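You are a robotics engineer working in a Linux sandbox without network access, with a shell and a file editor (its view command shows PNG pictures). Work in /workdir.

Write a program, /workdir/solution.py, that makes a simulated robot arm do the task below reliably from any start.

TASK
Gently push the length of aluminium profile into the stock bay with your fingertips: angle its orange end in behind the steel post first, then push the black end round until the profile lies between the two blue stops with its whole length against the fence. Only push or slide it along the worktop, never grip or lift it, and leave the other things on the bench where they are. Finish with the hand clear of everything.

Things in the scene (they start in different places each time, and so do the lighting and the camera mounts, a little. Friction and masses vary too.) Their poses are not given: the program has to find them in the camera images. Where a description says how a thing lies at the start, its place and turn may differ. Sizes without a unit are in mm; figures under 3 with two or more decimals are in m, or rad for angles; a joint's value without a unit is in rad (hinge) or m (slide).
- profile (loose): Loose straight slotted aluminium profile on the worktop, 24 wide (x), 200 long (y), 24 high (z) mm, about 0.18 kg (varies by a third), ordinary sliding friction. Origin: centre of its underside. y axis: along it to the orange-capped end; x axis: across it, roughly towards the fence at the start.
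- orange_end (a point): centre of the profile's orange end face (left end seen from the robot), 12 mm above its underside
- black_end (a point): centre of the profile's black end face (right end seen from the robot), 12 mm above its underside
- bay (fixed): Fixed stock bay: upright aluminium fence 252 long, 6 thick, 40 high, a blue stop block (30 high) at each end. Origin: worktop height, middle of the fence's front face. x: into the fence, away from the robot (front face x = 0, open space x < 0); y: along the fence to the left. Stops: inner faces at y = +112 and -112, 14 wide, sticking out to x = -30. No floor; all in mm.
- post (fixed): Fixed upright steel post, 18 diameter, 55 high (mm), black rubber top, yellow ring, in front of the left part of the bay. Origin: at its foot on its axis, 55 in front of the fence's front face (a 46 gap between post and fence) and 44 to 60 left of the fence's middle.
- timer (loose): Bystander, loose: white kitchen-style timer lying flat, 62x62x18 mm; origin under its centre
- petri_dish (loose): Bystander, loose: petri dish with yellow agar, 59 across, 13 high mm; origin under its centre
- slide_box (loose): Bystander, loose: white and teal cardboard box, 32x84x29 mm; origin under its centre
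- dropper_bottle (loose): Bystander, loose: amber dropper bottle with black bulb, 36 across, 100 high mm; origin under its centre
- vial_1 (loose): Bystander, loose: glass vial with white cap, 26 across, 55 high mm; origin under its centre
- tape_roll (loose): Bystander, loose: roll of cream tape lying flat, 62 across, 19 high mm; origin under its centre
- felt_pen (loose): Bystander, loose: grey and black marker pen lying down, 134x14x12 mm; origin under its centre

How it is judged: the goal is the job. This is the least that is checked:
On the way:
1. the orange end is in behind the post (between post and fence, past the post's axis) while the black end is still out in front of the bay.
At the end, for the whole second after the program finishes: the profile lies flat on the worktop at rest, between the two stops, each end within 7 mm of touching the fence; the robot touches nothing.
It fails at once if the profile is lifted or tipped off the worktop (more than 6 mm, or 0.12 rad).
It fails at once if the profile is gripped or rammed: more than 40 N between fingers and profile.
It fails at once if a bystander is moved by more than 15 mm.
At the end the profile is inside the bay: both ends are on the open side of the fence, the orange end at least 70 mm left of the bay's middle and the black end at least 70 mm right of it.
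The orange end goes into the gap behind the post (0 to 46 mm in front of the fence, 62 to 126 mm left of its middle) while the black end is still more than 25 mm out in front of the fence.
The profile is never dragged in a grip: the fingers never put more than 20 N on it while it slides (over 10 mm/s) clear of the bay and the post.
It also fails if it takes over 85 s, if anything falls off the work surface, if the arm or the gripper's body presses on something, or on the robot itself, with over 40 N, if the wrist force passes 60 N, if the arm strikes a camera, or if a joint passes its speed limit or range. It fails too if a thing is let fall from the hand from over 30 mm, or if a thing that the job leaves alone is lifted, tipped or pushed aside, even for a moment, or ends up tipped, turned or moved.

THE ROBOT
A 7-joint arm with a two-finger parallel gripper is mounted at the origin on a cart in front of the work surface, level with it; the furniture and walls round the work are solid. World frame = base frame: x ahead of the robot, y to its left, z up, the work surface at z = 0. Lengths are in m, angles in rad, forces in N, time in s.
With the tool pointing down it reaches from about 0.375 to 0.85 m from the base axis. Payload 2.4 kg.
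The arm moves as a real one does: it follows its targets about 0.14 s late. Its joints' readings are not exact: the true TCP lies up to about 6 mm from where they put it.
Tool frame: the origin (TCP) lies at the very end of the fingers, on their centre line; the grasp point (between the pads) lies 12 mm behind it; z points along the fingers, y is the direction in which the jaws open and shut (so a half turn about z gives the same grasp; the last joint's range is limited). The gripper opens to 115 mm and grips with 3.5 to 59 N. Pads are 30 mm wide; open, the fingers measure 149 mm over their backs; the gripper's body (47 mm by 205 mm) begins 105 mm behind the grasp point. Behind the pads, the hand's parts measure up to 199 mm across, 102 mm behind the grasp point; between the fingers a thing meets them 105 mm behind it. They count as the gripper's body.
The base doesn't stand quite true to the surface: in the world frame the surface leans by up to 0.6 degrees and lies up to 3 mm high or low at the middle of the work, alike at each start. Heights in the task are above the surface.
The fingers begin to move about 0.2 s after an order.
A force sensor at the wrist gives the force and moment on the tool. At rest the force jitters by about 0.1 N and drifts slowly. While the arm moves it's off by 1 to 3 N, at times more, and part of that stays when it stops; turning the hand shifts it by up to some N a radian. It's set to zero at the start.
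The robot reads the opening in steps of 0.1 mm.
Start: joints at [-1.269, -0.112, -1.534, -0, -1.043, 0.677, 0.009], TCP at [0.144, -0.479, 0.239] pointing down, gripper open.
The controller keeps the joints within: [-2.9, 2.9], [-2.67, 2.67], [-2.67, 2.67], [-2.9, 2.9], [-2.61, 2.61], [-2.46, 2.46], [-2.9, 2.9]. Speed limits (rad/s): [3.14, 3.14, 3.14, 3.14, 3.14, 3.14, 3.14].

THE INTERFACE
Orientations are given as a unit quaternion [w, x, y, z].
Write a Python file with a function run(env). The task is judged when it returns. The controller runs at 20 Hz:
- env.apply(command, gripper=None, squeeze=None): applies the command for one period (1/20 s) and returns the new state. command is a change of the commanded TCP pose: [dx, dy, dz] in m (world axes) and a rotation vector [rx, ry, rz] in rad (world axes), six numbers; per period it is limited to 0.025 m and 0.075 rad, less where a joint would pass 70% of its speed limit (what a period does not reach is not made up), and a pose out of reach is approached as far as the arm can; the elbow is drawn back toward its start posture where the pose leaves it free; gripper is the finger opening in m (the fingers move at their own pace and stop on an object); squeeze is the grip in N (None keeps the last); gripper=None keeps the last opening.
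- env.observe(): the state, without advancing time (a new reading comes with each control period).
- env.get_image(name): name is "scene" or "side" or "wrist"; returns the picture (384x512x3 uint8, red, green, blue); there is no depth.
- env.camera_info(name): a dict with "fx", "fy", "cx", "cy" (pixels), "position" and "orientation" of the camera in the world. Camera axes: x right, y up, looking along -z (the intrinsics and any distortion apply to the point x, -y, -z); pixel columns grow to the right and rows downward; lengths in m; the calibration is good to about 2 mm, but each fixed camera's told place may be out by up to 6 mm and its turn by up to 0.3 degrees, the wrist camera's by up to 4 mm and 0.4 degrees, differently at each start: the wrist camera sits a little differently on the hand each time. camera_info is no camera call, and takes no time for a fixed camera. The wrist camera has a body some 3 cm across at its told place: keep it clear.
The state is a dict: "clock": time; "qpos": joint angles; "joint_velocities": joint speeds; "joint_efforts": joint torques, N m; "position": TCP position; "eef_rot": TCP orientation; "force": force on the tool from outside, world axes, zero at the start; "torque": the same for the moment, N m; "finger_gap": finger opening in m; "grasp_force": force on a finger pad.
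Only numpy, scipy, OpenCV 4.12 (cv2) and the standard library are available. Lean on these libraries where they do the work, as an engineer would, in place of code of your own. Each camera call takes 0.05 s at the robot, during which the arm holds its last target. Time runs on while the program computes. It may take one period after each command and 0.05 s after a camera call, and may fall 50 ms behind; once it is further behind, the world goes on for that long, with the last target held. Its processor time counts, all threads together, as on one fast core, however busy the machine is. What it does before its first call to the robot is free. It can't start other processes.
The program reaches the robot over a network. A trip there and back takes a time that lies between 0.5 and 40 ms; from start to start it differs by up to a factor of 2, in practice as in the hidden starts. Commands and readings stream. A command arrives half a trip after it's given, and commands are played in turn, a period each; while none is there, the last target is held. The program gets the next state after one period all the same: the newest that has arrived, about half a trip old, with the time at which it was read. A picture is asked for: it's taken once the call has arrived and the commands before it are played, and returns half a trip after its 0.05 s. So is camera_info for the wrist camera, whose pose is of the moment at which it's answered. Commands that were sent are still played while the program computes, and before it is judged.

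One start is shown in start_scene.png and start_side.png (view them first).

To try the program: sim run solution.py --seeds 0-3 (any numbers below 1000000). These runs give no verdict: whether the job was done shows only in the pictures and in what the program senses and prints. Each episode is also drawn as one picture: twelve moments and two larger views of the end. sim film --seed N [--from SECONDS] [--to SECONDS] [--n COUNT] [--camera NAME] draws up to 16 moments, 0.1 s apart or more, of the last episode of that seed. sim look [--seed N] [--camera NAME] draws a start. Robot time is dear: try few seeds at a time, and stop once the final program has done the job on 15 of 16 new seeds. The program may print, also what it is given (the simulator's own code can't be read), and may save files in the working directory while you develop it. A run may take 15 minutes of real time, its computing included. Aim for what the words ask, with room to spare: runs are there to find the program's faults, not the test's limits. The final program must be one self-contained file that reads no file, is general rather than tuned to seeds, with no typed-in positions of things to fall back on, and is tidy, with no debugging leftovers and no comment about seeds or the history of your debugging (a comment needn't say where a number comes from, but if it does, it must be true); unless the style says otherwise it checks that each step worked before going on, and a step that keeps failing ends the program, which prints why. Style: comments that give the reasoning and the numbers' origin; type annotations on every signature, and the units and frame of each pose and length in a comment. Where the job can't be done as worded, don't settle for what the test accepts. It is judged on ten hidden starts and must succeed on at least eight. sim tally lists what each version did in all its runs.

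View /workdir/start_scene.png

View /workdir/start_side.png

```bash
cd /workdir; ls -la; sim --help; nproc; python3 -V
```

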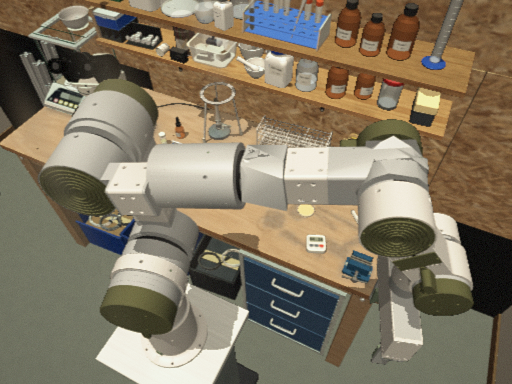

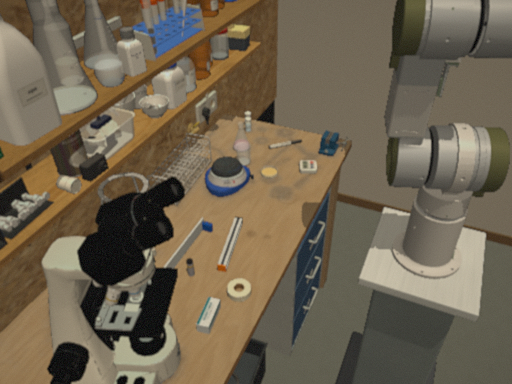

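```text
total 676
drwxr-xr-x  3 agent agent   4096 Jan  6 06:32 .
drwxr-xr-x 23 root  root    4096 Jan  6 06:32 ..
drwxr-xr-x  2 agent agent   4096 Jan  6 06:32 pics
-rw-r--r--  1 agent agent 356469 Jan  1  1970 start_scene.png
-rw-r--r--  1 agent agent 317230 Jan  1  1970 start_side.png
usage: sim [-h] {run,look,film,tally} ...

positional arguments:
  {run,look,film,tally}

options:
  -h, --help            show this help message and exit
4
Python 3.13.15
```

```bash
cd /workdir; sim run --help; sim look --help; sim film --help; ls pics
cat > probe.py <<'E'
import numpy as np, cv2
def run(env):
    print(env.observe())
    for n in ("scene","side","wrist"):
        print(n, env.camera_info(n))
        cv2.imwrite(f"p_{n}.png", env.get_image(n)[...,::-1])
E
sim run probe.py --seeds 0; for s in 1 2 3; do sim look --seed $s --camera side; done; ls . pics
```

```text
usage: sim run [-h] [--seeds SEEDS] [--film] program

positional arguments:
  program

options:
  -h, --help     show this help message and exit
  --seeds SEEDS
  --film
usage: sim look [-h] [--seed SEED] [--camera CAMERA]

options:
  -h, --help       show this help message and exit
  --seed SEED
  --camera CAMERA
usage: sim film [-h] [--seed SEED] [--from START] [--to STOP] [--n N]
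                [--camera CAMERA]

options:
  -h, --help       show this help message and exit
  --seed SEED
  --from START
  --to STOP
  --n N
  --camera CAMERA
seed 0: ran (1.57 s)
  peaks (forces smoothed over 0.04 s; joint_speed as a share of its limit): {'wrist_N': 0.15, 'joint_speed': 0.0}
  printed:
    {'clock': 0.0, 'qpos': array([-1.26920353e+00, -1.06377310e-01, -1.53368591e+00,  1.45766627e-03,
           -1.04576989e+00,  6.76902679e-01,  8.83088585e-03]), 'joint_velocities': array([-0.0035951 , -0.00015302, -0.00063461, -0.00181886,  0.00181282,
            0.00213667,  0.00026779]), 'joint_efforts': array([-2.28617919e-01, -3.39151325e+01,  4.85215758e+01, -1.77472383e+00,
            2.92677004e+00,  2.75617412e-02,  8.22208395e-03]), 'position': array([ 0.14443504, -0.47675128,  0.23545359]), 'eef_rot': array([-0.00296378,  0.59631537,  0.80273898,  0.00305408]), 'force': array([0., 0., 0.]), 'torque': array([-0.00140651, -0.00090978, -0.00211562]), 'grasp_force': 0.0, 'finger_gap': 0.115313}
    scene {'fx': 397.4440583464333, 'fy': 397.4440583464333, 'cx': 252.17382850813578, 'cy': 187.43142942397466, 'position': array([-0.23897436, -0.41530311,  1.08309769]), 'orientation': array([ 0.79951936,  0.2975316 , -0.1669372 , -0.49434373])}
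    side {'fx': 449.2321999940823, 'fy': 449.2321999940823, 'cx': 251.35748916556335, 'cy': 194.88125796511764, 'position': array([0.05679828, 1.00398419, 0.90662958]), 'orientation': array([-0.18848481, -0.10119856,  0.42604071,  0.87904587])}
    wrist {'fx': 327.7283458288855, 'fy': 327.7283458288855, 'cx': 261.29558888192435, 'cy': 186.78388843039795, 'position': array([ 0.16017337, -0.55065361,  0.42703105]), 'orientation': array([-0.1454325 ,  0.01736108, -0.12152819,  0.98172241])}
1 run
picture: /workdir/pics/look_1.png
picture: /workdir/pics/look_2.png
picture: /workdir/pics/look_3.png
.:
p_scene.png
p_side.png
p_wrist.png
pics
probe.py
start_scene.png
start_side.png

pics:
look_1.png
look_2.png
look_3.png
```

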